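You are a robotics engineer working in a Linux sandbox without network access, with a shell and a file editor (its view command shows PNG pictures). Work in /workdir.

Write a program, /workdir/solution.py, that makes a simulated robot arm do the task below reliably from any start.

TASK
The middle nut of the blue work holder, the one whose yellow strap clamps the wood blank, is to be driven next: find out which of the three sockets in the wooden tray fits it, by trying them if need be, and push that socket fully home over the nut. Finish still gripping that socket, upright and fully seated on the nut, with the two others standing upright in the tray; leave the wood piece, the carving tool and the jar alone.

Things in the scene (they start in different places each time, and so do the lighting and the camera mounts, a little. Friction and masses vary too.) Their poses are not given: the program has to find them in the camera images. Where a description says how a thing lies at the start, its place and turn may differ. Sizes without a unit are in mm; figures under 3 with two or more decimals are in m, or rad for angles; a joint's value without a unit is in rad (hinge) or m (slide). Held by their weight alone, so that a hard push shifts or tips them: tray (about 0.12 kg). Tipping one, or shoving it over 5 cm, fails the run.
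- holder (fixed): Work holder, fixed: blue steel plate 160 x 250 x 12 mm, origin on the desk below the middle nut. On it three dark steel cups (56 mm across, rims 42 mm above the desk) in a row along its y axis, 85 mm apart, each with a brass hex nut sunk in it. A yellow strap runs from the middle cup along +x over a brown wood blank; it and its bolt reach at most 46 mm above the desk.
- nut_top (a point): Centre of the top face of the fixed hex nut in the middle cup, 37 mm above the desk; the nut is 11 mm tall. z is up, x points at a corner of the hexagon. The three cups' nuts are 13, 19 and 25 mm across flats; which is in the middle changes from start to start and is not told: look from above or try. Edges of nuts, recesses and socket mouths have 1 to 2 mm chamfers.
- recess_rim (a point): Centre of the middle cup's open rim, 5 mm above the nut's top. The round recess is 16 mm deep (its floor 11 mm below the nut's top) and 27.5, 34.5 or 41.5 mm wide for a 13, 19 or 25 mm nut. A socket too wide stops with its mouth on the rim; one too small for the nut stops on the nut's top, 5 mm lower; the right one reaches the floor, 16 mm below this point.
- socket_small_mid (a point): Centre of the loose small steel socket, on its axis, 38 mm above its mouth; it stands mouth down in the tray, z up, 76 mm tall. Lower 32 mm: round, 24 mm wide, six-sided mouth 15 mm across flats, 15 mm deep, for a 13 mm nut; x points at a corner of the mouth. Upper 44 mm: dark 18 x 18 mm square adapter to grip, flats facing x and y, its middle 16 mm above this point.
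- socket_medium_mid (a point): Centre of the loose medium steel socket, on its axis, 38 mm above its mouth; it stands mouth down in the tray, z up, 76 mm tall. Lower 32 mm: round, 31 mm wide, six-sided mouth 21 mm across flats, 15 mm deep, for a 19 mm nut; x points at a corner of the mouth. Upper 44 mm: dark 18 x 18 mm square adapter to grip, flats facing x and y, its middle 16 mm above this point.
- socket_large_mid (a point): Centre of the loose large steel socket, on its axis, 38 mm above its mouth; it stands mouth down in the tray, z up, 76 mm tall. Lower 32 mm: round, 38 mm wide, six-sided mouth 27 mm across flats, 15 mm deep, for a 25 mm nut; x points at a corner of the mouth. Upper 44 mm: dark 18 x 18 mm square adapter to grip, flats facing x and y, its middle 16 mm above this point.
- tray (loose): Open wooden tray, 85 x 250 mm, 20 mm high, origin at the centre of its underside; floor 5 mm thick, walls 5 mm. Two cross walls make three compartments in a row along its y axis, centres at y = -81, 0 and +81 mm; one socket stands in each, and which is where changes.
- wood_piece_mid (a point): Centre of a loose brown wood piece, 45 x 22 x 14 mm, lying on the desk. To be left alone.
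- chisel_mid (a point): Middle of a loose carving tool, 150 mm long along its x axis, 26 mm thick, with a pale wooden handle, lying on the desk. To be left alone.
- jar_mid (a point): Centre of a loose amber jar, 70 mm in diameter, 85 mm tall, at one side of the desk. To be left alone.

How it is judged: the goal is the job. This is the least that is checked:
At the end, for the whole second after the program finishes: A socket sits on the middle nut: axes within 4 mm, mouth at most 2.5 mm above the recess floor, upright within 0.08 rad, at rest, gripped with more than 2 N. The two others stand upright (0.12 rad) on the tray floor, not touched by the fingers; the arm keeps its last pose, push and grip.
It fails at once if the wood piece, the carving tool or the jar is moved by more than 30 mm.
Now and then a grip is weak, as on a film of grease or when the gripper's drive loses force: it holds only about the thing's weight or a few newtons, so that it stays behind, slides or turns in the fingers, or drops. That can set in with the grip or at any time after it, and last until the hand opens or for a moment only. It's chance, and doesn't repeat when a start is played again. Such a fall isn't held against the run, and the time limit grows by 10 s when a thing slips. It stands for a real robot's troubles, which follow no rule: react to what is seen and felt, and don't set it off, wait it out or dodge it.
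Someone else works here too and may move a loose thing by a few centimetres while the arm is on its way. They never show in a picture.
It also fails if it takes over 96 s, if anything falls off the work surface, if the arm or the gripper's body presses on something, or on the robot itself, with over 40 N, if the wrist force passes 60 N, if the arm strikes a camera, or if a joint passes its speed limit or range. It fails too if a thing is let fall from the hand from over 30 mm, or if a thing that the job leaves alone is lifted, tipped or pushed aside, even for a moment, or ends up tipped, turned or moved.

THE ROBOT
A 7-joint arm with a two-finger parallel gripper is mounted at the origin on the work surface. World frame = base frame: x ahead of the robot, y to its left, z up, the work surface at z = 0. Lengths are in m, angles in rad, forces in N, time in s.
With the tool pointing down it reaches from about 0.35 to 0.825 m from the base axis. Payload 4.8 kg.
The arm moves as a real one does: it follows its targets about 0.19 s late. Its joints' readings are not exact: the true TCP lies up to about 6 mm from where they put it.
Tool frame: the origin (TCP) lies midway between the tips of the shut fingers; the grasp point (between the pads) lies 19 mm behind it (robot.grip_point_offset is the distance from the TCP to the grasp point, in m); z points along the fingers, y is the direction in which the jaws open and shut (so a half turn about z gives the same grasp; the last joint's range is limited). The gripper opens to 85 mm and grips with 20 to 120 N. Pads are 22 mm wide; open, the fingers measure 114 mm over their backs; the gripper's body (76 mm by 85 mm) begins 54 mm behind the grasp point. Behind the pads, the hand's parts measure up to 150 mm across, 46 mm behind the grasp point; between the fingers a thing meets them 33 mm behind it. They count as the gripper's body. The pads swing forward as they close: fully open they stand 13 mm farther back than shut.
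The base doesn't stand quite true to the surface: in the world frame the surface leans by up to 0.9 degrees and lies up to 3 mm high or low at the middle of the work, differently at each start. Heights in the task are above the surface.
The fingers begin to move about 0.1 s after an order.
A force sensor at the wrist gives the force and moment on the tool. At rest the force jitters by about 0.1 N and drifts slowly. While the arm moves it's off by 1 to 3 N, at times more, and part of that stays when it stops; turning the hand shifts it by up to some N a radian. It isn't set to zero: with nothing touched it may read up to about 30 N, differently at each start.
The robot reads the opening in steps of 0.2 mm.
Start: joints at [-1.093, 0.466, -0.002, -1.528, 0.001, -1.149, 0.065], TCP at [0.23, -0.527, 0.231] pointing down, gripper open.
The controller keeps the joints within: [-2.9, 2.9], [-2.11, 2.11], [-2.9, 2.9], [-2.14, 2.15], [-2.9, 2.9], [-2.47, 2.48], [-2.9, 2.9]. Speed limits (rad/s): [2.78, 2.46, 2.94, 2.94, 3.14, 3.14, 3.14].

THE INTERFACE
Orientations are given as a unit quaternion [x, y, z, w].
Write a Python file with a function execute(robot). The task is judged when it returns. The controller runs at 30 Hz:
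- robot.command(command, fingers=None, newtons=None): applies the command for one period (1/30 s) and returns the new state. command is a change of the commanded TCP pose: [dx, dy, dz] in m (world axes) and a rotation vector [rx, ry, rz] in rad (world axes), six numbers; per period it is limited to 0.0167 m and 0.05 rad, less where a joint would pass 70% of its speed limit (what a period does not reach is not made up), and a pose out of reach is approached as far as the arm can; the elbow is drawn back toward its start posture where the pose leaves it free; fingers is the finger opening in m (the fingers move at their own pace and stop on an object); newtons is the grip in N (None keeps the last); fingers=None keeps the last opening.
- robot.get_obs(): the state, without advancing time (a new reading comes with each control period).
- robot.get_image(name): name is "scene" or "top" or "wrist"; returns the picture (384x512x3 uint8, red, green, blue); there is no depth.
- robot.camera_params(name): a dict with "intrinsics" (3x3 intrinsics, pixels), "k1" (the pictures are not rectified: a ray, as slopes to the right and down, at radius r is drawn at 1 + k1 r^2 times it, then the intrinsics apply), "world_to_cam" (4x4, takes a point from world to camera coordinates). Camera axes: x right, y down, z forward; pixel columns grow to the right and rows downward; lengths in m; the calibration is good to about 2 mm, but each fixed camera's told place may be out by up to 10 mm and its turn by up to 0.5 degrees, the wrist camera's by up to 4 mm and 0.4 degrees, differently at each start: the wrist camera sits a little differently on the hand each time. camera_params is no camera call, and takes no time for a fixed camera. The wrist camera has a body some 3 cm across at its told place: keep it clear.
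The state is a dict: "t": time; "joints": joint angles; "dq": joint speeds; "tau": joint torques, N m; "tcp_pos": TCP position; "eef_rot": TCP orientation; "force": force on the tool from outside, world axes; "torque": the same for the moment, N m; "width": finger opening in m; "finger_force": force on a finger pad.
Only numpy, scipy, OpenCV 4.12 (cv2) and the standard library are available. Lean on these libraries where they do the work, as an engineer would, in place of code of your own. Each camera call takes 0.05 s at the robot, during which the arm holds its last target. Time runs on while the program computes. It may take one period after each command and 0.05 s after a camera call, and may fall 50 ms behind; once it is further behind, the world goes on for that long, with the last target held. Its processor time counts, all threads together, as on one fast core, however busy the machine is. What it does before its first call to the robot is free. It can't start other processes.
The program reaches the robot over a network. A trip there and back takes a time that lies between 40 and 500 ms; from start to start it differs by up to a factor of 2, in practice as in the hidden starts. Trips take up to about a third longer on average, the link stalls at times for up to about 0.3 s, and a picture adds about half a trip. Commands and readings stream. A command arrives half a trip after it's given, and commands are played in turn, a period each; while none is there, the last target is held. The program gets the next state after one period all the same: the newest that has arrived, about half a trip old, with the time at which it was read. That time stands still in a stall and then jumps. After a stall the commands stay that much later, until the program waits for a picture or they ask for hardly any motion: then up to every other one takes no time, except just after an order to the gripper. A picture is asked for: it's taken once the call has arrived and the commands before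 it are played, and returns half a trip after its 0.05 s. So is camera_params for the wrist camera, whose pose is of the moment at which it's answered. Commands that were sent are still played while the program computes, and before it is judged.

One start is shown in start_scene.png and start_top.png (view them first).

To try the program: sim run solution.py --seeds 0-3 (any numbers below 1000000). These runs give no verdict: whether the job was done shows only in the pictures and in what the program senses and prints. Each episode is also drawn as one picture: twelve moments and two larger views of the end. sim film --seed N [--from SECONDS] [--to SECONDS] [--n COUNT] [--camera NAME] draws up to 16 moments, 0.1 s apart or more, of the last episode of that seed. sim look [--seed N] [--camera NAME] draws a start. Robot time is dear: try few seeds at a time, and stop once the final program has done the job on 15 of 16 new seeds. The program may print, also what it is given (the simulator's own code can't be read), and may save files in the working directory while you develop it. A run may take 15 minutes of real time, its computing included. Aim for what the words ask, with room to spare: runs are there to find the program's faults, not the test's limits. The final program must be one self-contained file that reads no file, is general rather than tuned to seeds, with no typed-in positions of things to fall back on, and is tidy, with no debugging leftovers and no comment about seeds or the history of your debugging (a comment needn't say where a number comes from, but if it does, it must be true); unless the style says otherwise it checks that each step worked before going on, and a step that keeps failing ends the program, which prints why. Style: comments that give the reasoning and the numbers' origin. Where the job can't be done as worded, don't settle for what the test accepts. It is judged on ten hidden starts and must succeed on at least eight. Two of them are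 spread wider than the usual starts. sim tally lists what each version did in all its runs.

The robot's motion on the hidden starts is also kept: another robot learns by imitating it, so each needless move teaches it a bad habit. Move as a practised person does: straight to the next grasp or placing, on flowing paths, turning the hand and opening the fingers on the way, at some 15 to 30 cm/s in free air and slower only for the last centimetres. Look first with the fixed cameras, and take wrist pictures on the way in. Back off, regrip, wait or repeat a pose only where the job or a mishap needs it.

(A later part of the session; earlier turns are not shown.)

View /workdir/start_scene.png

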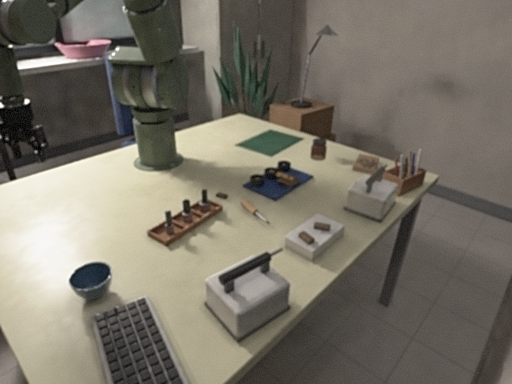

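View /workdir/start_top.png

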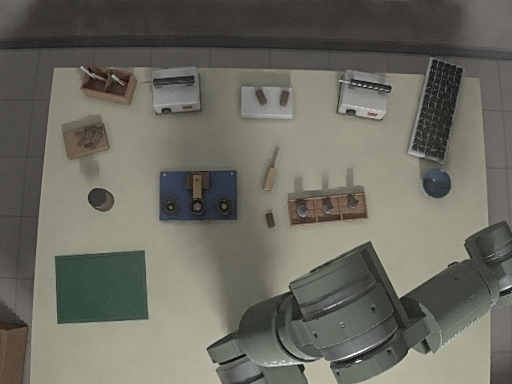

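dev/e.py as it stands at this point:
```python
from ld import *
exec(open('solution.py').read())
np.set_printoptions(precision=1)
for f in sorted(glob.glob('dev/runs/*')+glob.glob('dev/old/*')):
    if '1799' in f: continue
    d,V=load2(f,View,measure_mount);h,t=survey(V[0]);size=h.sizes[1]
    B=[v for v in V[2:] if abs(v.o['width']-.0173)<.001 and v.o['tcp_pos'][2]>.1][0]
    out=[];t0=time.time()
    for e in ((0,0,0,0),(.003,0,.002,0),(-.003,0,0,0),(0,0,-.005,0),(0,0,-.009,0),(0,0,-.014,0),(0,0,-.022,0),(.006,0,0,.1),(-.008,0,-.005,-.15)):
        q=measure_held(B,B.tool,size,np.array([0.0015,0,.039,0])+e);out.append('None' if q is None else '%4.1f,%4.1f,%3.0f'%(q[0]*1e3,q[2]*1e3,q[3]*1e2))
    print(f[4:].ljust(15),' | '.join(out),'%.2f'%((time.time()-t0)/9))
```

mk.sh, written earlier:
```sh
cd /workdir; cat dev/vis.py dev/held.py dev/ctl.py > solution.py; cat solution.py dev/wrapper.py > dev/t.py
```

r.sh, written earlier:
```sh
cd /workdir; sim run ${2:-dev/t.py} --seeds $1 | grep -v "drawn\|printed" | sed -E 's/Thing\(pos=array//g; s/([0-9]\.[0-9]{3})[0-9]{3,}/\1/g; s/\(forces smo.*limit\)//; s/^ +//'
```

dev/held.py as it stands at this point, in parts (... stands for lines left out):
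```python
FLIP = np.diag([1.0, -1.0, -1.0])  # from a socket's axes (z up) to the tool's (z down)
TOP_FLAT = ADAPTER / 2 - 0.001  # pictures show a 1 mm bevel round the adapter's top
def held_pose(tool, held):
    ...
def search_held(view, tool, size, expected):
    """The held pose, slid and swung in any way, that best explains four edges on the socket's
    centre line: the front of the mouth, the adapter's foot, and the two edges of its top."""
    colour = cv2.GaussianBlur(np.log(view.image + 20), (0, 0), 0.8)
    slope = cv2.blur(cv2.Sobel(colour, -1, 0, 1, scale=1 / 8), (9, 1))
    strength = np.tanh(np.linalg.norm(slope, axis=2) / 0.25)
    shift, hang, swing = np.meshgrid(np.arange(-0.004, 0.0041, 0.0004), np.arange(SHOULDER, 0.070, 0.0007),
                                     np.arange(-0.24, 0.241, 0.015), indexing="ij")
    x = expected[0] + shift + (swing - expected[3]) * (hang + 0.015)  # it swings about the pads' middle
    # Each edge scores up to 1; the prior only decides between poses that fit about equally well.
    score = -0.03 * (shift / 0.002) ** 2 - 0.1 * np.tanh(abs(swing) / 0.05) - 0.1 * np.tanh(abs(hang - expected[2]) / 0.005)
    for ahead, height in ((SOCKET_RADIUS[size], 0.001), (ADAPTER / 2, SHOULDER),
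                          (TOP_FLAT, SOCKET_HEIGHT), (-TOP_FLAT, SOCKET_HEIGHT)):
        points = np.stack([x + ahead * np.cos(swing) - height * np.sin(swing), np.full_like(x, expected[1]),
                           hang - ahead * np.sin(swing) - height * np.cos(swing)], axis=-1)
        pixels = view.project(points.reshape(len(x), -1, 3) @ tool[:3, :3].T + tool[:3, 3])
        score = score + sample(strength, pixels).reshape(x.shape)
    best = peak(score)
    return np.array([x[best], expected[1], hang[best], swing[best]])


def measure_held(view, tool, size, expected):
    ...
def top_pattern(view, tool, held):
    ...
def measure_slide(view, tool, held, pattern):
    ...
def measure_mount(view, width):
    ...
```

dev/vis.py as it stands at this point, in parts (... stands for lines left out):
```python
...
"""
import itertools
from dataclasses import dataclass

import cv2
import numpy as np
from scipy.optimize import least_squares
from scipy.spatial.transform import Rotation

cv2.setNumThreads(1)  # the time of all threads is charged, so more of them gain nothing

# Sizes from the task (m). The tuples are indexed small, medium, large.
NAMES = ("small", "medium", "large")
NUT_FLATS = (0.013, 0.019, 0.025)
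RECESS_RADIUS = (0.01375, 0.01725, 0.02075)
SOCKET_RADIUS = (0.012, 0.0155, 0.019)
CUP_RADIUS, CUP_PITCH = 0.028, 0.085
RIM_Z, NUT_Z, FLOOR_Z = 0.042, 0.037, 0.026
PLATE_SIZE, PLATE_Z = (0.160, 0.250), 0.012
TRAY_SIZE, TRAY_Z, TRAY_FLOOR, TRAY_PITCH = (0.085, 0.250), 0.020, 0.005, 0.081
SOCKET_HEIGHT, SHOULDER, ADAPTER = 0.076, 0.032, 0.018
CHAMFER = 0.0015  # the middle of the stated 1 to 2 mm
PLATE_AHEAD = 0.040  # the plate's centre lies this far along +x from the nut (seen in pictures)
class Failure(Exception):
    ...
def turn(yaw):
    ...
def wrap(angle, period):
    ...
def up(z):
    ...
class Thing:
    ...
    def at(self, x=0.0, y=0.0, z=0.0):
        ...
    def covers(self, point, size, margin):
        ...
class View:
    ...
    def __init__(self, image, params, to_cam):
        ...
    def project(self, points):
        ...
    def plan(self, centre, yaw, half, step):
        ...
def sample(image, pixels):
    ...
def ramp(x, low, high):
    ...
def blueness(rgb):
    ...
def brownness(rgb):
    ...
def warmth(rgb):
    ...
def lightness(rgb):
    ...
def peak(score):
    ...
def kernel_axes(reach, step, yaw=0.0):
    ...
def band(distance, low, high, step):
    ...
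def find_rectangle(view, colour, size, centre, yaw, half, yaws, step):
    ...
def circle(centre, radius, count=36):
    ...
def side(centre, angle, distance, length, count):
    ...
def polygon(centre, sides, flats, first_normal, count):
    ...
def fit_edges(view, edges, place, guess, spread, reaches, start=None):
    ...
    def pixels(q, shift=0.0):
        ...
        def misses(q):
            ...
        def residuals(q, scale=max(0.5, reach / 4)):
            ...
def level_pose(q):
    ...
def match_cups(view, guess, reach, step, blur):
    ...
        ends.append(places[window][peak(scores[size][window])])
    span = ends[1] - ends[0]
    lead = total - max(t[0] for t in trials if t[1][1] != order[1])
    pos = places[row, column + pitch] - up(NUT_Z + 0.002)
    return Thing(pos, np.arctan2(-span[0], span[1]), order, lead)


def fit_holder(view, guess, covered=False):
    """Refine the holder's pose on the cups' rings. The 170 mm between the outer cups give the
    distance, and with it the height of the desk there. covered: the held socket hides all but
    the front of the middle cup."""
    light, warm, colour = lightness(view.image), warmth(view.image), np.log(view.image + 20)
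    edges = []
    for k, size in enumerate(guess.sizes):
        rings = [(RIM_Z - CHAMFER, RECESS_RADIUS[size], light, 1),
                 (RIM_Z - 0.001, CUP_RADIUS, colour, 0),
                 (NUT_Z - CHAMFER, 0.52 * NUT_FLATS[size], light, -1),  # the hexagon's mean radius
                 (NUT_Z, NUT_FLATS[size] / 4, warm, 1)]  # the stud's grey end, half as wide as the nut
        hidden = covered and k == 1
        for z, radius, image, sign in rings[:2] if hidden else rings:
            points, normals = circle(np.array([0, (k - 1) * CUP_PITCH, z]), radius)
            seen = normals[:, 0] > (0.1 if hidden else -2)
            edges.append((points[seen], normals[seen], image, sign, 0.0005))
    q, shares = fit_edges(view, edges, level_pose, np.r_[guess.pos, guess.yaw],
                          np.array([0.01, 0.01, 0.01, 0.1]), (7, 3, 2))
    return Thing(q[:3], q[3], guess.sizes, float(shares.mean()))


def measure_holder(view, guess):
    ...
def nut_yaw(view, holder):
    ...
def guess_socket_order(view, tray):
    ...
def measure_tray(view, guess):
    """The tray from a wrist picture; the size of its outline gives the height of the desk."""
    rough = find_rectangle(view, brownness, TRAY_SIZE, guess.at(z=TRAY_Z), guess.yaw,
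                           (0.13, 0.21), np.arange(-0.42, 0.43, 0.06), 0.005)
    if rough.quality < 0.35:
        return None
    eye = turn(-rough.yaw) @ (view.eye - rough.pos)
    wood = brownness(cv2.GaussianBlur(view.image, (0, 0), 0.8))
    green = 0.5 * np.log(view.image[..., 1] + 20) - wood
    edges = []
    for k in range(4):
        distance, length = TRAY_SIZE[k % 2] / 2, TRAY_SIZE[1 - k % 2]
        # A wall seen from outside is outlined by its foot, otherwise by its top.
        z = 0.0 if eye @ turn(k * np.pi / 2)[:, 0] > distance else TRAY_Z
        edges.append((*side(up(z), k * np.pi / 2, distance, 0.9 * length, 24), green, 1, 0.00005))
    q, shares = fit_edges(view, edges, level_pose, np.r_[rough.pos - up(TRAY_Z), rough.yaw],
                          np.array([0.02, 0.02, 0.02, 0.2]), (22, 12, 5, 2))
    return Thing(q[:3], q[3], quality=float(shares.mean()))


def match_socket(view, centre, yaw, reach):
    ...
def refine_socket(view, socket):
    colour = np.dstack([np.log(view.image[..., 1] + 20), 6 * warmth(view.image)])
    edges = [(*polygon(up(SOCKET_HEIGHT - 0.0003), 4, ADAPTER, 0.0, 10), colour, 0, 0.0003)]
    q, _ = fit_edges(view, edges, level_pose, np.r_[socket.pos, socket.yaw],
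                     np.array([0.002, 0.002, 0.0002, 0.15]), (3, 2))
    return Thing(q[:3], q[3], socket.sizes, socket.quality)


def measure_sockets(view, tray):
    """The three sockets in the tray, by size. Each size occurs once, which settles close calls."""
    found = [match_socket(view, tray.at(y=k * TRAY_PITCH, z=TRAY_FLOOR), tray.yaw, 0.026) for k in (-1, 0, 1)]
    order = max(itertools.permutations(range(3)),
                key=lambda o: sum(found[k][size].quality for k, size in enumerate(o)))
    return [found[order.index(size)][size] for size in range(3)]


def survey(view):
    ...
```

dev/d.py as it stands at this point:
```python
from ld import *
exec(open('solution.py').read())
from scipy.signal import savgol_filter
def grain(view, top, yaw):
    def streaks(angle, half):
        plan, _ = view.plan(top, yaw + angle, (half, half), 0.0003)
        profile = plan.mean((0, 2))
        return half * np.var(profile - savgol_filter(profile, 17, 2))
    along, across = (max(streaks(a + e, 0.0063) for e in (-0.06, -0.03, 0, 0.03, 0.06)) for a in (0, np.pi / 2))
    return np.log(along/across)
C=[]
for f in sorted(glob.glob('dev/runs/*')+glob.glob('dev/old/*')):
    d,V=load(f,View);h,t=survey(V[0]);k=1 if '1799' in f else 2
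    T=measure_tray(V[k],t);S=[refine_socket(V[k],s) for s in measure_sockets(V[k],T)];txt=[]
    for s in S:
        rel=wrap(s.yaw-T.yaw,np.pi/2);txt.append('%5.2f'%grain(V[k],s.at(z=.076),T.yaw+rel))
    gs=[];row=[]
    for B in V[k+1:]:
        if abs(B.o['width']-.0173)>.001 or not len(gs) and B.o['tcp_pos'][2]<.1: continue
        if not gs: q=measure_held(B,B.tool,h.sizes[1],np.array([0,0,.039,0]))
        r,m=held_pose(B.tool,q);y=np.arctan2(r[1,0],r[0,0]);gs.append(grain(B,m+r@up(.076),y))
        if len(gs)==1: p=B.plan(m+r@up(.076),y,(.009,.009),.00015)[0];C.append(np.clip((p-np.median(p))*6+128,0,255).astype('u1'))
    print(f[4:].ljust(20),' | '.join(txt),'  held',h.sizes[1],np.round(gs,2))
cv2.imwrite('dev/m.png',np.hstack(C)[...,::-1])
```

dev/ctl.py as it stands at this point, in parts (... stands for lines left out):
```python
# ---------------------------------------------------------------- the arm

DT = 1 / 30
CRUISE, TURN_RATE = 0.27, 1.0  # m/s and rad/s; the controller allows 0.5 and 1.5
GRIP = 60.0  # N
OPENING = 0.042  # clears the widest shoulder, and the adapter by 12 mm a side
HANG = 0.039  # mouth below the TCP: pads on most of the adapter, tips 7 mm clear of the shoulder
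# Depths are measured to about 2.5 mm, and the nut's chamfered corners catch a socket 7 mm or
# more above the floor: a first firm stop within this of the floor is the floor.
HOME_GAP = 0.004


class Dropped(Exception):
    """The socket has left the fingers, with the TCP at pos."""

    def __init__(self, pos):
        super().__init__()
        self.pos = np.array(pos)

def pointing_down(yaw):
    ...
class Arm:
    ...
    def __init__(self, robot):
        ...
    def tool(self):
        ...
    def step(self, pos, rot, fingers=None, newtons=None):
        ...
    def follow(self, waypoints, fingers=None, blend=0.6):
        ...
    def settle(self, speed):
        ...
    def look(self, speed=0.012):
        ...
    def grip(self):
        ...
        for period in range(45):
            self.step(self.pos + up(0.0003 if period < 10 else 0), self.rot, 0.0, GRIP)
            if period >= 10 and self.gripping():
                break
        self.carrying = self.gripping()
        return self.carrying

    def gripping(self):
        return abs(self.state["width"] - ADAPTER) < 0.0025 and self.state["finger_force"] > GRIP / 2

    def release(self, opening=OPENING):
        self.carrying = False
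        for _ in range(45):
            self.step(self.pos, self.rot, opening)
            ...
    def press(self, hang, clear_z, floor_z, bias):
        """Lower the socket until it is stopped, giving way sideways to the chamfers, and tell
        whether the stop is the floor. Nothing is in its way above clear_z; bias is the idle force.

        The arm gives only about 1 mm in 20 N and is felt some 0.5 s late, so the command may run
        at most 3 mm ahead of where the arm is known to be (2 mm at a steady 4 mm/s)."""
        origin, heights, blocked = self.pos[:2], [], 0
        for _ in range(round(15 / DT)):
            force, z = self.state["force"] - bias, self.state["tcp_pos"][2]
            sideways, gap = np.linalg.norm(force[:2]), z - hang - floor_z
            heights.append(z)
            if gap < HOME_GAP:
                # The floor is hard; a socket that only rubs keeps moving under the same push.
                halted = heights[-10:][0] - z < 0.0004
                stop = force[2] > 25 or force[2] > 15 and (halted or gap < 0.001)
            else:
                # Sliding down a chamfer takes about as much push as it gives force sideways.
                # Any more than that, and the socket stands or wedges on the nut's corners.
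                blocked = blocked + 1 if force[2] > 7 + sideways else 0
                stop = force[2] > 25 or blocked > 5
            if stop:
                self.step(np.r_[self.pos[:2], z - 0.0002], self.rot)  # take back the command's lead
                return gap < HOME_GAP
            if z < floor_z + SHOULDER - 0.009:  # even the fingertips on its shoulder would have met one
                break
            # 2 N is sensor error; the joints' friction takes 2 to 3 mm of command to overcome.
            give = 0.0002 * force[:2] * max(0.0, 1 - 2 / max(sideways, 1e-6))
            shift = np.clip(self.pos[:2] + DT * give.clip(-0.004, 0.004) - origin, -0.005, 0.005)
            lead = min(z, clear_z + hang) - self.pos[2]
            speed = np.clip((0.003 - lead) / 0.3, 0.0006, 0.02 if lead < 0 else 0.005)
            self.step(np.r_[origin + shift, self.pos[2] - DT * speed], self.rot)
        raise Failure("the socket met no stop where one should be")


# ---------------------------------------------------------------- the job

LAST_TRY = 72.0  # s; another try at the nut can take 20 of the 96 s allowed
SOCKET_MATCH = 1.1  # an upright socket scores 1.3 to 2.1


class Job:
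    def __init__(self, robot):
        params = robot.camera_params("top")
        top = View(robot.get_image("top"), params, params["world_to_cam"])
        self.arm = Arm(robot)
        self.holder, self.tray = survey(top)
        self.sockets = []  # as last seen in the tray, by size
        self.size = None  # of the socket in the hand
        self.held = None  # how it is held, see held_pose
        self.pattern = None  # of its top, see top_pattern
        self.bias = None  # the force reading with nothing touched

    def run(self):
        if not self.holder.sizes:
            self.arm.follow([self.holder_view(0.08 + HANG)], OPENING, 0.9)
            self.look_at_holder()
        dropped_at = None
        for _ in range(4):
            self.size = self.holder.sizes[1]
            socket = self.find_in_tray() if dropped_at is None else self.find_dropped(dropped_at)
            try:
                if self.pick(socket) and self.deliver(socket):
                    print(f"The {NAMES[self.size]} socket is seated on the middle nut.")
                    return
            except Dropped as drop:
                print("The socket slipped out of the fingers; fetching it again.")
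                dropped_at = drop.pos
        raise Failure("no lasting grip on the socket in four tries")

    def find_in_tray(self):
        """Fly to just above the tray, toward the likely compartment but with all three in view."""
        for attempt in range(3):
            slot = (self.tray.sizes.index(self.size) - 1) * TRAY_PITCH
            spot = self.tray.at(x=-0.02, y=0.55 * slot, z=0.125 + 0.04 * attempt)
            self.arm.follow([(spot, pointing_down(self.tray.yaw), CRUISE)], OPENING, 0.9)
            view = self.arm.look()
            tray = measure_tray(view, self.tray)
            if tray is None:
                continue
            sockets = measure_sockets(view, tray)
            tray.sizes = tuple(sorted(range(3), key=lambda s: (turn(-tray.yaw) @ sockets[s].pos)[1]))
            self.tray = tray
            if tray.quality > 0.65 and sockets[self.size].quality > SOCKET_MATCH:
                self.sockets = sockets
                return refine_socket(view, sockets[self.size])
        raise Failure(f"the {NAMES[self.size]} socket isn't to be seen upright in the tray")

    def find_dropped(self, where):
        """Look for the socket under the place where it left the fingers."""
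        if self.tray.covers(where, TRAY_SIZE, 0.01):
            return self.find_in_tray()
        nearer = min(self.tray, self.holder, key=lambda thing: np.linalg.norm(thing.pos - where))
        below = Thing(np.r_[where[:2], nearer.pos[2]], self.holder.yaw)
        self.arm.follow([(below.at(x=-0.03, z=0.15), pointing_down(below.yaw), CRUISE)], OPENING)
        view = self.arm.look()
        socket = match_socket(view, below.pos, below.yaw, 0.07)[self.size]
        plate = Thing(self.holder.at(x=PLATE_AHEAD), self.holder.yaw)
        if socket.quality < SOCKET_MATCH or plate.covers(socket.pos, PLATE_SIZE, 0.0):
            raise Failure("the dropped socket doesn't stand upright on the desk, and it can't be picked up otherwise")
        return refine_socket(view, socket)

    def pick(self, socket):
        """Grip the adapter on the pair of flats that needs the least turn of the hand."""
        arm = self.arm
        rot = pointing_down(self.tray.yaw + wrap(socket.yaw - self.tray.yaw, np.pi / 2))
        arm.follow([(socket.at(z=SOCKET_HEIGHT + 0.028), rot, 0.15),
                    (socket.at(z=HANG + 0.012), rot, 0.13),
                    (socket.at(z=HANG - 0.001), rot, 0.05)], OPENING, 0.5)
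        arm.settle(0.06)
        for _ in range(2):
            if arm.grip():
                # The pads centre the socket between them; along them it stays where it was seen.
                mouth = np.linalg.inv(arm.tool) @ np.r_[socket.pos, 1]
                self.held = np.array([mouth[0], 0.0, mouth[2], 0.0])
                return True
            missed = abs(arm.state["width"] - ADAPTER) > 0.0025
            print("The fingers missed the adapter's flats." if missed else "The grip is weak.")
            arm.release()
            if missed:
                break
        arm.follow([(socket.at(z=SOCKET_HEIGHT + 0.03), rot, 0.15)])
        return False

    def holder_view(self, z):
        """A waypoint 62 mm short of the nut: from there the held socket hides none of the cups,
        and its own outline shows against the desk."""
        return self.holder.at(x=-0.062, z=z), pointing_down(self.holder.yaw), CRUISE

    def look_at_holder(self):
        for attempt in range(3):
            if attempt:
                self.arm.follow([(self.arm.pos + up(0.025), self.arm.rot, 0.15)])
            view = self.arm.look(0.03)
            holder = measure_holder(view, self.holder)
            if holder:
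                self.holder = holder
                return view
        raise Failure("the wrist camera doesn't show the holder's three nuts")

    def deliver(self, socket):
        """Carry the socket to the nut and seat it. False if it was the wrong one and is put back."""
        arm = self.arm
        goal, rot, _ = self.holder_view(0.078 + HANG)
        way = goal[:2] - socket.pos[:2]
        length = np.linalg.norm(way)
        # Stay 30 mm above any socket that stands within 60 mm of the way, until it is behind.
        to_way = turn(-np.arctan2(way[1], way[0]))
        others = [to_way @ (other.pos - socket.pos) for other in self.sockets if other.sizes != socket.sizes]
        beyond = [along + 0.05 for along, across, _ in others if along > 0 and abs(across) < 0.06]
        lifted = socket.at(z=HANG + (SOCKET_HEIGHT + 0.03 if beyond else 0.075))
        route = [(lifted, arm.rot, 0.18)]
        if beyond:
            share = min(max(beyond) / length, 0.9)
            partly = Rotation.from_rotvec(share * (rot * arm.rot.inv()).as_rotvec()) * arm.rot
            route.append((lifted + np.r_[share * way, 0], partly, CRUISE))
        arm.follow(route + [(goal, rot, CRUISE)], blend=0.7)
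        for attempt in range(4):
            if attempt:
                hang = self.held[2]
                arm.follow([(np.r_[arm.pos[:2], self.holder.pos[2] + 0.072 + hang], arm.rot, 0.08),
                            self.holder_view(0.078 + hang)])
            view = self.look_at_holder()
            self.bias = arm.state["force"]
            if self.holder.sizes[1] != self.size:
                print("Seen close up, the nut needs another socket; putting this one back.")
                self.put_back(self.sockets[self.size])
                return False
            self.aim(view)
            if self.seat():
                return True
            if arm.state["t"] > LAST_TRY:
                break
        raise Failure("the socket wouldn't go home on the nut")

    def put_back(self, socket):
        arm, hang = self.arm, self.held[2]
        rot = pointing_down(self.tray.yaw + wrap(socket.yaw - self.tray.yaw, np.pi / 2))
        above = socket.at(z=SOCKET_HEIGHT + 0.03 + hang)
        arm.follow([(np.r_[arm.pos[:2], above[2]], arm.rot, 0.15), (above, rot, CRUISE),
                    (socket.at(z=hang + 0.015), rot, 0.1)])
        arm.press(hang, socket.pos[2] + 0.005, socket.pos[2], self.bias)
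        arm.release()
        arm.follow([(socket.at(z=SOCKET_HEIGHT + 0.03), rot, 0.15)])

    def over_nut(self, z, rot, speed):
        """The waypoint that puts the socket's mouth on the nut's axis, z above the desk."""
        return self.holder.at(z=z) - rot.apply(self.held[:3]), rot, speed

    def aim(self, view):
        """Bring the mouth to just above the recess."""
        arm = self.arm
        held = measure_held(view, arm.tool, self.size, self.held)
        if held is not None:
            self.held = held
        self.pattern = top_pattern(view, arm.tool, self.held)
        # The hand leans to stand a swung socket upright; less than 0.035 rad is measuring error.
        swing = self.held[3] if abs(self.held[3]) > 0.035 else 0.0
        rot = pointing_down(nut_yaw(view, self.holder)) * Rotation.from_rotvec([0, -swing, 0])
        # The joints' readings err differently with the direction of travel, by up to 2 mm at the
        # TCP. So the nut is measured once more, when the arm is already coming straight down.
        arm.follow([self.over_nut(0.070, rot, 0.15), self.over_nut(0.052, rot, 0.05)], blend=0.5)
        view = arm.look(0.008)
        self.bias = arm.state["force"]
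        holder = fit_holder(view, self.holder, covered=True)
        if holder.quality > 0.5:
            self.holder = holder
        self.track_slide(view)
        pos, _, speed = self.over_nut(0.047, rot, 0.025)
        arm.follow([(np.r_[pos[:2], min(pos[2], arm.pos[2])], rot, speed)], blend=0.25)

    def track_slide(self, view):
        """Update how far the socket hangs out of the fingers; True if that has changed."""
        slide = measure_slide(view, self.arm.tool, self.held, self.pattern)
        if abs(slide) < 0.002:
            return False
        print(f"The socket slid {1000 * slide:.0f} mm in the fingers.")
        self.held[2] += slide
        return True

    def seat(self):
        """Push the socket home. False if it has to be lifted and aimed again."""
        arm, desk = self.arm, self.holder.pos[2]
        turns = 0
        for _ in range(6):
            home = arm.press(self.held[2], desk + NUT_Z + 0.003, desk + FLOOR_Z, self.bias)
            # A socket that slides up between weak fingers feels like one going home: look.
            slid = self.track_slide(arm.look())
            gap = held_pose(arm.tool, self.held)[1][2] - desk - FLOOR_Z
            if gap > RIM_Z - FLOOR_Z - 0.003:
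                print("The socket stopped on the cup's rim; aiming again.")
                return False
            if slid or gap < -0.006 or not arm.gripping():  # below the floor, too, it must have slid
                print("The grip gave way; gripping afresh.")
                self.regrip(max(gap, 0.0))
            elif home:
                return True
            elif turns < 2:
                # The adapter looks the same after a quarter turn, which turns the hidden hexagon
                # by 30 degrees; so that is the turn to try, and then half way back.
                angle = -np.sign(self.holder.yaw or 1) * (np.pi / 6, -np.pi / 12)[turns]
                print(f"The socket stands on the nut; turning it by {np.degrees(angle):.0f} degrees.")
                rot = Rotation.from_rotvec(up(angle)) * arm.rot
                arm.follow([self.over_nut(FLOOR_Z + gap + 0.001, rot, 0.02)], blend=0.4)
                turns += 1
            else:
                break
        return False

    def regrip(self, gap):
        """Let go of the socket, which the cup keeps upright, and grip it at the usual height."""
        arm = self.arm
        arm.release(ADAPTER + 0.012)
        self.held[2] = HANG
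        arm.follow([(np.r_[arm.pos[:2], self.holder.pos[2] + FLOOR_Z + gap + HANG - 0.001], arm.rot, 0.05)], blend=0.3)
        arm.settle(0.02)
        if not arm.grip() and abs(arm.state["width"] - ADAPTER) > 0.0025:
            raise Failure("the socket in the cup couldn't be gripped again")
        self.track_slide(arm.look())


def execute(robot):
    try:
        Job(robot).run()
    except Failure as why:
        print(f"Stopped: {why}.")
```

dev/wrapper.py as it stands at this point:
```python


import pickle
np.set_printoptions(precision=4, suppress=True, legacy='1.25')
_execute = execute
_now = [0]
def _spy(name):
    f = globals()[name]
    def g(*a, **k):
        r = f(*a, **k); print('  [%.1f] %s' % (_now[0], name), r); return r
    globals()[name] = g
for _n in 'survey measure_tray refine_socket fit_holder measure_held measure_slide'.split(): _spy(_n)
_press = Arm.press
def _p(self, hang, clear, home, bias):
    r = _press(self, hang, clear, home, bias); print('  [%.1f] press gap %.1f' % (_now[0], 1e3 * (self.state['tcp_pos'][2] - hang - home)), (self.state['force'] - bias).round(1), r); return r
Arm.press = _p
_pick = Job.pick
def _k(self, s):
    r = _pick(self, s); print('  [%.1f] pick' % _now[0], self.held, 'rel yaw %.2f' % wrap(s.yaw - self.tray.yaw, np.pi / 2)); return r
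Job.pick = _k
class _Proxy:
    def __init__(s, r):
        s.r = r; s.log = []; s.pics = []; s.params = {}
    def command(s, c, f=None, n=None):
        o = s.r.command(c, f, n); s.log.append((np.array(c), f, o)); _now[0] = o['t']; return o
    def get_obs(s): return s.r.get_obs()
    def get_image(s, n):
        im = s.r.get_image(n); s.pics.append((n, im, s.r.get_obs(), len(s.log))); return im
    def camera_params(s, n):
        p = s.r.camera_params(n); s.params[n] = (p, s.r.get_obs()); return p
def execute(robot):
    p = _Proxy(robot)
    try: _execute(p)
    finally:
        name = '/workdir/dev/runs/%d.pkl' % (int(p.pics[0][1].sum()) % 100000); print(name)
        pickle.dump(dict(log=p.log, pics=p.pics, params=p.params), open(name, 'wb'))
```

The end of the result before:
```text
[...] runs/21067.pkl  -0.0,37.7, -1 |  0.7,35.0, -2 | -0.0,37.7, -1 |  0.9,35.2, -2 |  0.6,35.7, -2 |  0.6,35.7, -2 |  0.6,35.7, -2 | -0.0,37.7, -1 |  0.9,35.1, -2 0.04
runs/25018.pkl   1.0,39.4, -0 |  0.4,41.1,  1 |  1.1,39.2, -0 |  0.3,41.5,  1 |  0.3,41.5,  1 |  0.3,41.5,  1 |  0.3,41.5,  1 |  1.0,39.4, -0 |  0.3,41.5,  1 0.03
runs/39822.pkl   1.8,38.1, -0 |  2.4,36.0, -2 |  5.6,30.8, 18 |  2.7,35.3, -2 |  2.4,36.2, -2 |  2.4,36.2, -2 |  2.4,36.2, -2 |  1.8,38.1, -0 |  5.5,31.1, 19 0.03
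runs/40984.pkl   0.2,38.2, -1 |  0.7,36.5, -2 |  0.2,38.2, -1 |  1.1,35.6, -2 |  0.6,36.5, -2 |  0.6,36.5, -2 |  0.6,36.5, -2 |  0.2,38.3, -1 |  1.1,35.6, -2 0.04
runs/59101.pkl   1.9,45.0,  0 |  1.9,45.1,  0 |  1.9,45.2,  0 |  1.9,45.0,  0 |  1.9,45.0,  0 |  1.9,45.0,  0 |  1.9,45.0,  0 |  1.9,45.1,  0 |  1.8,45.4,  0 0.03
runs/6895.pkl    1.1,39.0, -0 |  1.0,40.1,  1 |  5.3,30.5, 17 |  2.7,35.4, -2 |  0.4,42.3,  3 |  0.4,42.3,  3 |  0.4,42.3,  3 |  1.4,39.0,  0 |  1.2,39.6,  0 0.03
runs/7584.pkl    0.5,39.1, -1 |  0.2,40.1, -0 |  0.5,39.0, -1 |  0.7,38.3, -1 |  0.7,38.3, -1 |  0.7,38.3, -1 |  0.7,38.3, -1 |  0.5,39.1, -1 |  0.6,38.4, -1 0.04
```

```bash
cd /workdir; python3 - <<'E'
s=open('dev/held.py').read()
a=s.index("    colour = cv2.GaussianBlur(np.log(view.image + 20), (0, 0), 0.8)");b=s.index("    shift, hang, swing")
s=s[:a]+'''    light = cv2.GaussianBlur(np.log(view.image.mean(-1) + 20), (0, 0), 0.8)
    slope = np.tanh(cv2.blur(cv2.Sobel(light, -1, 0, 1, scale=1 / 8), (9, 1)) / 0.12)
'''+s[b:]
a=s.index("    score = -0.03");b=s.index("        points = np.stack")
s=s[:a]+'''    score = (-0.03 * (shift / 0.002) ** 2 - 0.3 * np.tanh(abs(swing) / 0.1)
             - 0.1 * np.tanh(abs(hang - expected[2]) / 0.005))
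    # Down the picture it gets darker at the first two edges and brighter at the last two.
    for ahead, height, sign in ((SOCKET_RADIUS[size], 0.001, -1), (ADAPTER / 2, SHOULDER, -1),
                                (TOP_FLAT, SOCKET_HEIGHT, 1), (-TOP_FLAT, SOCKET_HEIGHT, 1)):
'''+s[b:]
s=s.replace("score = score + sample(strength, pixels).reshape(x.shape)","score = score + (sign * sample(slope, pixels)).clip(0).reshape(x.shape)")
open('dev/held.py','w').write(s)
E
sh dev/mk.sh; python3 dev/e.py
```

```text
old/34739.pkl    2.3,40.3, -1 |  1.9,41.5, -0 |  2.3,40.3, -1 |  1.8,41.7, -1 |  1.8,41.7, -1 |  1.8,41.7, -1 |  1.8,41.7, -1 |  2.3,40.3, -1 |  1.7,42.1, -0 0.04
old/44050.pkl   -1.0,40.0, -3 | -1.4,41.1, -2 | -1.4,40.5, -3 | -1.3,40.2, -3 | -1.3,40.2, -3 | -1.3,40.2, -3 | -1.3,40.2, -3 | -1.0,40.0, -2 | -1.0,39.3, -3 0.03
old/7584.pkl    -0.5,39.7, -1 | -0.8,40.8, -0 | -0.5,39.7, -1 | -0.5,39.6, -1 | -0.5,39.6, -1 | -1.0,41.3, -0 | -1.0,41.3, -0 | -0.5,39.7, -1 | -1.0,41.1, -0 0.03
old/80785.pkl    2.6,39.1, -0 |  2.2,40.3,  1 |  2.6,39.1, -0 |  2.5,39.3,  0 |  2.5,39.3,  0 |  2.5,39.3,  0 |  2.5,39.3,  0 |  2.6,39.0,  0 |  2.6,39.2,  0 0.03
old/80909.pkl    2.5,48.4, -0 |  2.9,46.9, -1 |  2.6,48.0, -0 |  2.5,48.4, -0 |  2.5,48.4, -0 |  2.5,48.4, -0 |  2.5,48.4, -0 |  2.5,48.4, -0 |  2.6,47.9, -1 0.03
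old/84965.pkl   -0.5,46.8,  1 |  0.5,43.6, -1 | -0.6,46.9,  1 | -0.5,46.8,  1 | -0.5,46.8,  1 | -0.5,46.8,  1 | -0.5,46.8,  1 | -0.6,47.0,  1 | -0.5,46.8,  1 0.03
runs/17756.pkl   1.2,38.9, -1 |  0.9,39.9,  0 |  1.2,38.8, -1 |  1.5,37.7, -1 |  1.5,37.7, -1 |  1.5,37.7, -1 |  1.5,37.7, -1 |  1.2,38.8, -1 |  1.4,37.8, -1 0.03
runs/21067.pkl  -0.4,39.0,  1 |  0.6,35.5, -2 | -0.4,39.1,  1 | -0.5,39.9,  1 | -0.5,39.9,  1 | -0.5,39.9,  1 | -0.5,39.9,  1 | -0.4,39.1,  1 | -0.6,39.9,  1 0.03
runs/25018.pkl   1.0,39.4, -0 |  0.4,41.1,  1 | -0.4,43.7,  3 |  0.3,41.5,  1 |  0.3,41.5,  1 |  0.3,41.5,  1 |  0.3,41.5,  1 |  1.0,39.4, -0 |  0.3,41.4,  1 0.04
runs/39822.pkl   1.1,39.0, -0 |  1.4,39.8,  1 |  1.7,38.7,  1 |  2.2,36.6, -1 |  1.1,41.3,  3 |  1.1,41.3,  3 |  1.1,41.3,  3 |  1.7,38.7,  1 |  1.5,39.4,  1 0.04
runs/40984.pkl   0.2,38.2, -1 |  0.7,36.3, -2 |  0.1,39.0,  0 |  1.1,35.6, -2 |  0.6,36.5, -2 |  0.6,36.5, -2 |  0.6,36.5, -2 |  0.2,38.3, -1 |  1.1,35.6, -2 0.04
runs/59101.pkl   1.9,45.0,  0 |  1.9,45.1,  0 |  1.9,45.2,  0 |  1.9,45.0,  0 |  1.9,45.0,  0 |  1.9,45.0,  0 |  1.9,45.0,  0 |  1.9,45.1,  0 |  1.8,45.4,  0 0.04
runs/6895.pkl    1.5,39.0,  0 |  1.0,40.1,  1 |  1.4,39.1,  0 |  2.7,35.4, -2 |  2.5,35.4, -2 |  2.5,35.4, -2 |  2.5,35.4, -2 |  1.3,39.0, -0 |  2.7,35.4, -2 0.04
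runs/7584.pkl    0.5,39.1, -1 |  0.2,40.1, -0 |  0.5,39.0, -1 |  0.7,38.3, -1 |  0.7,38.3, -1 |  0.7,38.3, -1 |  0.7,38.3, -1 |  0.5,39.1, -1 |  0.7,38.3, -1 0.04
```

```bash
cd /workdir; python3 - <<'E'
s=open('dev/vis.py').read()
s=s.replace("from scipy.spatial","from scipy.signal import savgol_filter\nfrom scipy.spatial")
a=s.index("def fit_holder");b=s.index("    light, warm, colour")
s=s[:a]+'''def fit_holder(view, guess, hand_yaw=None):
    """Refine the holder's pose on the cups' rings. The 170 mm between the outer cups give the
    distance, and with it the height of the desk there. hand_yaw is given when the hand is over
    the nut: the socket then hides all but the middle cup's front, and the fingers what lies behind."""
'''+s[b:]
a=s.index("        hidden = covered");b=s.index("    return Thing(q[:3], q[3], guess.sizes")
s=s[:a]+'''        for z, radius, image, sign in rings[:2] if over and k == 1 else rings:
            points, normals = circle(np.array([0, (k - 1) * CUP_PITCH, z]), radius)
            if over:
                seen = points @ turn(hand_yaw - guess.yaw)[:, 0] > (0.002 if k == 1 else -0.027)
                points, normals = points[seen], normals[seen]
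            if len(points) > 5:
                edges.append((points, normals, image, sign, 0.0005))
    q, shares = fit_edges(view, edges, level_pose, np.r_[guess.pos, guess.yaw],
                          np.array([0.01, 0.01, 0.01, 0.1]), (7, 3, 2))
'''+s[b:]
s=s.replace('''    edges = []
    for k, size in enumerate(guess.sizes)''','''    edges, over = [], hand_yaw is not None
    for k, size in enumerate(guess.sizes)''')
s=s.replace('''def measure_sockets''','''def grain(view, top, yaw):
    """Evidence that the brush marks on an adapter's top run along yaw (positive) or across it.

    The square adapter looks the same after a quarter turn, which turns the hidden hexagon by 30
    degrees, but the marks run along the socket's x axis, toward a corner of the mouth."""
    def streaks(angle):
        plan, _ = view.plan(top, yaw + angle, (0.0057, 0.0057), 0.0003)
        profile = plan.mean((0, 2))
        return np.var(profile - savgol_filter(profile, 17, 2)) + 1e-4

    along, across = (max(streaks(a + e) for e in np.linspace(-0.06, 0.06, 5)) for a in (0, np.pi / 2))
    return np.log(along / across)


def measure_sockets''')
open('dev/vis.py','w').write(s)

s=open('dev/ctl.py').read()
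a=s.index("# Depths are measured");b=s.index("class Dropped")
s=s[:a]+'''# The floor's depth is measured to about 2 mm, and the nut's chamfered corners catch a socket
# 7 mm or more above it: a hard stop no higher than this is the floor.
HOME_GAP = 0.0025


'''+s[b:]
a=s.index("        origin, heights, blocked");b=s.index("            if z < floor_z + SHOULDER")
s=s[:a]+'''        origin, heights, blocked, rubbed = self.pos[:2], [self.state["tcp_pos"][2]], 0, 0.0
        for _ in range(round(20 / DT)):
            force, z = self.state["force"] - bias, self.state["tcp_pos"][2]
            sideways, gap = np.linalg.norm(force[:2]), z - hang - floor_z
            # Sliding down a chamfer takes about as much push as it gives force sideways, for a
            # millimetre or so. With more, or for longer, the socket is wedging on the nut's corners.
            blocked = blocked + 1 if gap > HOME_GAP and force[2] > 7 + sideways else 0
            rubbed += heights[-1] - z if gap > 0 and force[2] > 8 else 0.0
            wedged = blocked > 5 or rubbed > 0.0025
            heights.append(z)
            halted = force[2] > 15 and heights[-10:][0] - z < 0.0004
            if wedged or force[2] > 25 or halted and gap < HOME_GAP:
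                self.step(np.r_[self.pos[:2], z - 0.0002], self.rot)  # take back the command's lead
                return gap < HOME_GAP and not wedged
'''+s[b:]
s=s.replace("origin, -0.005, 0.005)","origin, -0.0035, 0.0035)").replace("/ 0.3, 0.0006,","/ 0.3, 0.0012,")
a=s.index("class Job:")
s=s[:a]+'''class Job:
    def __init__(self, robot):
        params = robot.camera_params("top")
        top = View(robot.get_image("top"), params, params["world_to_cam"])
        self.arm = Arm(robot)
        self.holder, self.tray = survey(top)
        self.sockets = []  # as last seen in the tray, by size
        self.size = None  # of the socket in hand
        self.grain = 0.0  # the evidence that its x axis is the hand's, see grain
        self.held = None  # how it is held, see held_pose
        self.pattern = None  # of its top, see top_pattern
        self.bias = None  # the force reading with nothing touched
        self.floor = FLOOR_Z  # the recess floor's height, as seen or felt

    def run(self):
        if not self.holder.sizes:
            self.arm.follow([self.holder_view(HANG)], OPENING, 0.9)
            self.look_at_holder()
        dropped_at = None
        for _ in range(4):
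            self.size = self.holder.sizes[1]
            socket = self.find_in_tray() if dropped_at is None else self.find_dropped(dropped_at)
            try:
                if self.pick(socket):
                    self.carry(socket)
                    if self.fit_on_nut():
                        print(f"The {NAMES[self.size]} socket is seated on the middle nut.")
                        return
                    dropped_at = None
            except Dropped as drop:
                print("The socket slipped out of the fingers; fetching it again.")
                dropped_at = drop.pos
        raise Failure("no lasting grip on the socket in four tries")

    def find_in_tray(self):
        """Fly to just above the tray, toward the likely compartment but with all three in view.
        The socket is located only from there, as someone may have moved things meanwhile."""
        for attempt in range(3):
            slot = (self.tray.sizes.index(self.size) - 1) * TRAY_PITCH
            spot = self.tray.at(x=-0.02, y=0.55 * slot, z=0.125 + 0.04 * attempt)
            self.arm.follow([(spot, pointing_down(self.tray.yaw), CRUISE)], OPENING, 0.9)
            view = self.arm.look()
            tray = measure_tray(view, self.tray)
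            if tray is None:
                continue
            sockets = measure_sockets(view, tray)
            tray.sizes = tuple(sorted(range(3), key=lambda s: (turn(-tray.yaw) @ sockets[s].pos)[1]))
            self.tray = tray
            if tray.quality > 0.65 and sockets[self.size].quality > SOCKET_MATCH:
                self.sockets = sockets
                sockets[self.size] = self.inspect(view, sockets[self.size], tray.yaw)
                return sockets[self.size]
        raise Failure(f"the {NAMES[self.size]} socket isn't to be seen upright in the tray")

    def find_dropped(self, where):
        """Look for the socket under the place where it left the fingers."""
        holder = self.holder
        if self.tray.covers(where, TRAY_SIZE, 0.01):
            return self.find_in_tray()
        in_cup = np.linalg.norm((where - holder.pos)[:2]) < 0.015
        nearer = min(self.tray, holder, key=lambda thing: np.linalg.norm(thing.pos - where))
        # In the cup it stands on the floor or, 7 mm higher, on the nut's corners.
        below = Thing(holder.at(z=FLOOR_Z + 0.004) if in_cup else np.r_[where[:2], nearer.pos[2]], holder.yaw)
        self.arm.follow([(below.at(x=-0.03, z=0.14), pointing_down(below.yaw), CRUISE)], OPENING)
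        view = self.arm.look()
        socket = match_socket(view, below.pos, below.yaw, 0.012 if in_cup else 0.07)[self.size]
        on_plate = Thing(holder.at(x=PLATE_AHEAD), holder.yaw).covers(socket.pos, PLATE_SIZE, 0.0)
        if socket.quality < SOCKET_MATCH or on_plate and not in_cup:
            raise Failure("the dropped socket isn't standing upright on the desk or in the cup")
        return self.inspect(view, socket, below.yaw)

    def inspect(self, view, socket, hand_yaw):
        """The socket's exact pose, with the yaw of the flats that need the least turn of the hand."""
        socket = refine_socket(view, socket)
        socket.yaw = hand_yaw + wrap(socket.yaw - hand_yaw, np.pi / 2)
        self.grain = grain(view, socket.at(z=SOCKET_HEIGHT), socket.yaw)
        return socket

    def pick(self, socket):
        arm, rot = self.arm, pointing_down(socket.yaw)
        above = (socket.at(z=SOCKET_HEIGHT + 0.028), rot, 0.15)
        arm.follow([above, (socket.at(z=HANG + 0.012), rot, 0.13), (socket.at(z=HANG - 0.001), rot, 0.05)],
                   OPENING, 0.5)
        arm.settle(0.06)
        for _ in range(2):
            if arm.grip():
                # The pads centre the socket between them; along them it stays where it was seen.
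                mouth = np.linalg.inv(arm.tool) @ np.r_[socket.pos, 1]
                self.held = np.array([mouth[0], 0.0, mouth[2], 0.0])
                return True
            missed = not arm.on_flats()
            print("The fingers missed the adapter's flats." if missed else "The grip is weak.")
            arm.release()
            if missed:
                break
        arm.follow([above])
        return False

    def holder_view(self, hang):
        """A waypoint 62 mm short of the nut, with the mouth 32 mm higher than the strap: there the
        socket hides none of the cups, and its own outline shows against the desk."""
        return self.holder.at(x=-0.062, z=0.078 + hang), pointing_down(self.holder.yaw), CRUISE

    def look_at_holder(self):
        for attempt in range(3):
            if attempt:
                self.arm.follow([(self.arm.pos + up(0.025), self.arm.rot, 0.15)])
            view = self.arm.look(0.03)
            holder = measure_holder(view, self.holder)
            if holder:
                self.holder = holder
                return view
        raise Failure("the wrist camera doesn't show the holder's three nuts")

    def carry(self, socket):
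        """Lift and go straight to the holder, 30 mm above any socket within 60 mm of the way."""
        arm = self.arm
        goal, rot, _ = self.holder_view(HANG)
        way = goal[:2] - socket.pos[:2]
        to_way = turn(-np.arctan2(way[1], way[0]))
        others = [to_way @ (other.pos - socket.pos) for other in self.sockets if other.sizes != socket.sizes]
        beyond = [along + 0.05 for along, across, _ in others if along > 0 and abs(across) < 0.06]
        lifted = socket.at(z=HANG + (SOCKET_HEIGHT + 0.03 if beyond else 0.075))
        route = [(lifted, arm.rot, 0.18)]
        if beyond:
            share = min(max(beyond) / np.linalg.norm(way), 0.9)
            partly = Rotation.from_rotvec(share * (rot * arm.rot.inv()).as_rotvec()) * arm.rot
            route.append((lifted + np.r_[share * way, 0], partly, CRUISE))
        arm.follow(route + [(goal, rot, CRUISE)], blend=0.7)

    def fit_on_nut(self):
        """Seat the socket, at either of the two turns its hexagon may need. False if it proves to
        be the wrong socket and is put back."""
        arm, yaws = self.arm, None
        for attempt in range(4):
            if attempt:
                # Turning while down on the nut drags the socket against the recess: lift it clear.
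                route = [(np.r_[arm.pos[:2], self.holder.pos[2] + 0.066 + self.held[2]], arm.rot, 0.08)]
                arm.follow(route + ([self.holder_view(self.held[2])] if attempt == 2 else []), blend=0.4)
            if attempt in (0, 2):
                view = self.look_at_holder()
                self.bias = arm.state["force"]
                if self.holder.sizes[1] != self.size:
                    print("Seen close up, the nut needs another socket; putting this one back.")
                    self.put_back(self.sockets[self.size])
                    return False
                self.measure_grip(view)
                yaws = yaws or self.likely_yaws(view)
            self.aim(yaws[attempt % 2])
            if self.seat():
                return True
            print("The socket stopped short of the floor.")
            if arm.state["t"] > LAST_TRY:
                break
        raise Failure("the socket wouldn't go home on the nut")

    def put_back(self, socket):
        arm, hang, rot = self.arm, self.held[2], pointing_down(socket.yaw)
        above = socket.at(z=SOCKET_HEIGHT + 0.03 + hang)
        arm.follow([(np.r_[arm.pos[:2], above[2]], arm.rot, 0.15), (above, rot, CRUISE),
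                    (socket.at(z=hang + 0.015), rot, 0.1)])
        arm.press(hang, socket.pos[2] + 0.005, socket.pos[2], self.bias)
        arm.release()
        arm.follow([(socket.at(z=SOCKET_HEIGHT + 0.03), rot, 0.15)])

    def measure_grip(self, view):
        held = measure_held(view, self.arm.tool, self.size, self.held)
        if held is None:
            print("The socket's mouth doesn't show clearly; going by where it was gripped.")
        else:
            self.held = held
        self.pattern = top_pattern(view, self.arm.tool, self.held)

    def likely_yaws(self, view):
        """The two yaws of the hand that may line the mouth up with the nut, the likelier first."""
        rotation, mouth = held_pose(self.arm.tool, self.held)
        evidence = self.grain + grain(view, mouth + rotation @ up(SOCKET_HEIGHT), self.holder.yaw)
        straight = nut_yaw(view, self.holder)
        turned = straight - np.copysign(np.pi / 6, straight)
        return (straight, turned) if evidence > 0 else (turned, straight)

    def over_nut(self, z, rot):
        """The TCP position that puts the socket's mouth on the nut's axis, z above the desk."""
        return self.holder.at(z=z) - rot.apply(self.held[:3])

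    def aim(self, yaw):
        """Bring the mouth to just above the recess."""
        arm = self.arm
        # The hand leans to stand a swung socket upright; less than 0.04 rad is measuring error.
        swing = self.held[3] if abs(self.held[3]) > 0.04 else 0.0
        rot = pointing_down(yaw) * Rotation.from_rotvec([0, -swing, 0])
        # The joints' readings err differently with the direction of travel, by up to 2 mm at the
        # TCP. So the nut is measured once more, when the arm is already coming straight down.
        arm.follow([(self.over_nut(0.070, rot), rot, 0.15), (self.over_nut(0.052, rot), rot, 0.05)], blend=0.5)
        view = arm.look(0.008)
        self.bias = arm.state["force"]
        holder = fit_holder(view, self.holder, yaw)
        if holder.quality > 0.5:
            self.holder = holder
        self.track_slide(view)
        pos = self.over_nut(0.047, rot)
        arm.follow([(np.r_[pos[:2], min(pos[2], arm.pos[2])], rot, 0.025)], blend=0.25)

    def track_slide(self, view):
        """Update how far the socket hangs out of the fingers; True if that has changed."""
        slide = measure_slide(view, self.arm.tool, self.held, self.pattern)
        slid = abs(slide) > 0.0017
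        if slid:
            print(f"The socket has slid {1000 * slide:.0f} mm in the fingers.")
            self.held[2] += slide
        self.pattern = top_pattern(view, self.arm.tool, self.held)
        return slid

    def seat(self):
        """Push the socket home. False if it has to be lifted and aimed again."""
        arm, desk = self.arm, self.holder.pos[2]
        for _ in range(4):
            home = arm.press(self.held[2], desk + NUT_Z + 0.003, desk + self.floor, self.bias)
            # A socket that slides up between weak fingers feels like one going home: look.
            slid = self.track_slide(arm.look())
            height = held_pose(arm.tool, self.held)[1][2] - desk
            if height > RIM_Z - 0.002:
                return False
            if slid or height < FLOOR_Z - 0.007 or not arm.gripping():  # below the floor it must have slid
                print("The grip gave way; gripping afresh.")
                self.regrip(desk + max(height, FLOOR_Z))
                continue
            if not home:
                # It stands on the nut, and so at most about 9 mm (11 less a chamfer) above the floor.
                self.floor = max(self.floor, min(height - 0.009, FLOOR_Z + 0.003))
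            return home
        raise Failure("the grip keeps giving way")

    def regrip(self, mouth_z):
        """Let go of the socket, which the cup keeps upright, and grip it at the usual height."""
        arm = self.arm
        arm.release(ADAPTER + 0.012)
        arm.follow([(np.r_[arm.pos[:2], mouth_z + HANG - 0.001], arm.rot, 0.05)], blend=0.3)
        arm.settle(0.02)
        if not arm.grip() and not arm.on_flats():
            raise Failure("the socket in the cup couldn't be gripped again")
        self.held[2] = arm.state["tcp_pos"][2] - mouth_z
        self.track_slide(arm.look())


def execute(robot):
    try:
        Job(robot).run()
    except Failure as why:
        print(f"Stopped: {why}.")
'''
s=s.replace('''    def gripping(self):
        return abs(self.state["width"] - ADAPTER) < 0.0025 and''','''    def on_flats(self):
        return abs(self.state["width"] - ADAPTER) < 0.0025

    def gripping(self):
        return self.on_flats() and''')
open('dev/ctl.py','w').write(s)
s=open('dev/wrapper.py').read()
s=s.replace("measure_slide'","measure_slide grain'")
open('dev/wrapper.py','w').write(s)
E
sh dev/mk.sh; sed -i 's/; s\/^ +\/\//; s\/^ +\/\/; \/survey\/d/' dev/r.sh
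cat > dev/inj_hex.py <<'E'
_ly = Job.likely_yaws
Job.likely_yaws = lambda s, v: _ly(s, v)[::-1]
E
cat dev/t.py dev/inj_hex.py > dev/t_hex.py
sh dev/r.sh 5,101,3 ; sh dev/r.sh 14,12 dev/t_hex.py
```

```text
seed 5: ran (24.73 s, 0.68 s of it while the program computed)
peaks : {'wrist_N': 30.61, 'joint_speed': 0.27}
[5.5] measure_tray ([ 0.5628,  0.1808, -0.0035]), yaw=-0.268, sizes=(), quality=0.9375)
[5.5] refine_socket ([0.5589, 0.1763, 0.0015]), yaw=0.273, sizes=(1,), quality=1.832)
[5.5] grain -1.000
[8.6] pick [0.0018 0.     0.039  0.    ] rel yaw 0.54
[11.6] fit_holder ([ 0.5285, -0.1821, -0.006 ]), yaw=-0.127, sizes=(0, 1, 2), quality=0.863)
[11.6] measure_held [0.0027 0.0002 0.0387 0.0019]
[11.6] grain 0.028
[14.1] fit_holder ([ 0.5274, -0.1817, -0.0057]), yaw=-0.118, sizes=(0, 1, 2), quality=0.806)
[14.1] measure_slide 0.000
[22.8] press gap -2.5 [-17.    6.4  20.6] True
[22.9] measure_slide -0.000
The medium socket is seated on the middle nut.
/workdir/dev/runs/34739.pkl
seed 101: ran (23.76 s, 0.7 s of it while the program computed)
peaks : {'wrist_N': 36.14, 'joint_speed': 0.45}
[5.7] measure_tray ([ 0.4522,  0.3167, -0.0082]), yaw=-0.074, sizes=(), quality=0.749)
[5.7] refine_socket ([ 0.4528,  0.4056, -0.0032]), yaw=-0.680, sizes=(2,), quality=1.708)
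[5.7] grain -0.844
[8.7] pick [-0.0003  0.      0.0393  0.    ] rel yaw -0.61
[12.9] fit_holder ([ 0.5519, -0.3126, -0.0019]), yaw=0.062, sizes=(1, 2, 0), quality=0.854)
[12.9] measure_held [ 0.0013  0.      0.0391 -0.0004]
[12.9] grain -5.496
[15.6] fit_holder ([ 0.5522, -0.3134, -0.0006]), yaw=0.060, sizes=(1, 2, 0), quality=0.841)
[15.6] measure_slide -9.255e-05
[22.0] press gap -1.8 [-4.9  3.6 16.2] True
[22.1] measure_slide -9.255e-05
The large socket is seated on the middle nut.
/workdir/dev/runs/84965.pkl
seed 3: ran (20.0 s, 0.6 s of it while the program computed)
peaks : {'wrist_N': 35.04, 'joint_speed': 0.23}
[4.8] measure_tray ([ 0.5116,  0.1424, -0.0066]), yaw=-0.197, sizes=(), quality=0.875)
[4.8] refine_socket ([ 0.5102,  0.1449, -0.0016]), yaw=-0.154, sizes=(0,), quality=1.562)
[4.8] grain 1.500
[7.3] pick [0.002  0.     0.0392 0.    ] rel yaw 0.04
[10.1] fit_holder ([ 0.5476, -0.1635, -0.0052]), yaw=0.052, sizes=(1, 0, 2), quality=0.877)
[10.1] measure_held [ 0.0034 -0.0001  0.0377 -0.0009]
[10.1] grain 6.638
[12.2] fit_holder ([ 0.5476, -0.1628, -0.0056]), yaw=0.057, sizes=(1, 0, 2), quality=0.850)
[12.2] measure_slide -0.000
[18.2] press gap -0.7 [-2.8  3.3 26.4] True
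[18.3] measure_slide -0.000
The small socket is seated on the middle nut.
/workdir/dev/runs/43896.pkl
3 run
seed 14: ran (27.97 s, 0.64 s of it while the program computed)
peaks : {'wrist_N': 26.81, 'joint_speed': 0.3}
[4.9] measure_tray ([ 0.6228,  0.1539, -0.0042]), yaw=0.132, sizes=(), quality=0.916)
[4.9] refine_socket ([0.6164, 0.1579, 0.0008]), yaw=0.431, sizes=(2,), quality=1.642)
[4.9] grain 1.861
[7.5] pick [0.0036 0.     0.0383 0.    ] rel yaw 0.30
[10.6] fit_holder ([ 0.502 , -0.2257, -0.0004]), yaw=0.219, sizes=(0, 2, 1), quality=0.865)
[10.6] measure_held [ 0.0035  0.0002  0.0374 -0.0021]
[10.6] grain 0.993
[13.2] fit_holder ([ 0.5024, -0.2267,  0.0005]), yaw=0.217, sizes=(0, 2, 1), quality=0.901)
[13.2] measure_slide 9.323e-05
[17.5] press gap 4.8 [-5.5  5.2 21.8] False
[17.6] measure_slide 9.323e-05
The socket stopped short of the floor.
[20.4] fit_holder ([ 0.5016, -0.2249, -0.0005]), yaw=0.219, sizes=(0, 2, 1), quality=0.910)
[20.4] measure_slide 9.323e-05
[26.2] press gap -1.4 [-2.8  2.9 17.3] True
[26.3] measure_slide 9.323e-05
The large socket is seated on the middle nut.
/workdir/dev/runs/39822.pkl
seed 12: ran (22.12 s, 0.57 s of it while the program computed)
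peaks : {'wrist_N': 23.88, 'joint_speed': 0.27}
[5.4] measure_tray ([ 0.5945,  0.2499, -0.0037]), yaw=-0.231, sizes=(), quality=0.958)
[5.4] refine_socket ([0.5789, 0.1671, 0.0012]), yaw=0.115, sizes=(1,), quality=1.783)
[5.4] grain -0.929
[8.2] pick [0.003  0.     0.0384 0.    ] rel yaw 0.35
[11.0] fit_holder ([ 0.5591, -0.2064,  0.0012]), yaw=-0.191, sizes=(2, 1, 0), quality=0.863)
[11.0] measure_held [ 0.0045  0.0001  0.0368 -0.0014]
[11.0] grain 0.632
[13.2] fit_holder ([ 0.5596, -0.2055,  0.0013]), yaw=-0.189, sizes=(2, 1, 0), quality=0.828)
[13.2] measure_slide 0.000
[20.2] press gap -1.3 [-4.6  2.7 21.4] True
[20.3] measure_slide 0.000
The medium socket is seated on the middle nut.
/workdir/dev/runs/21067.pkl
2 run
```

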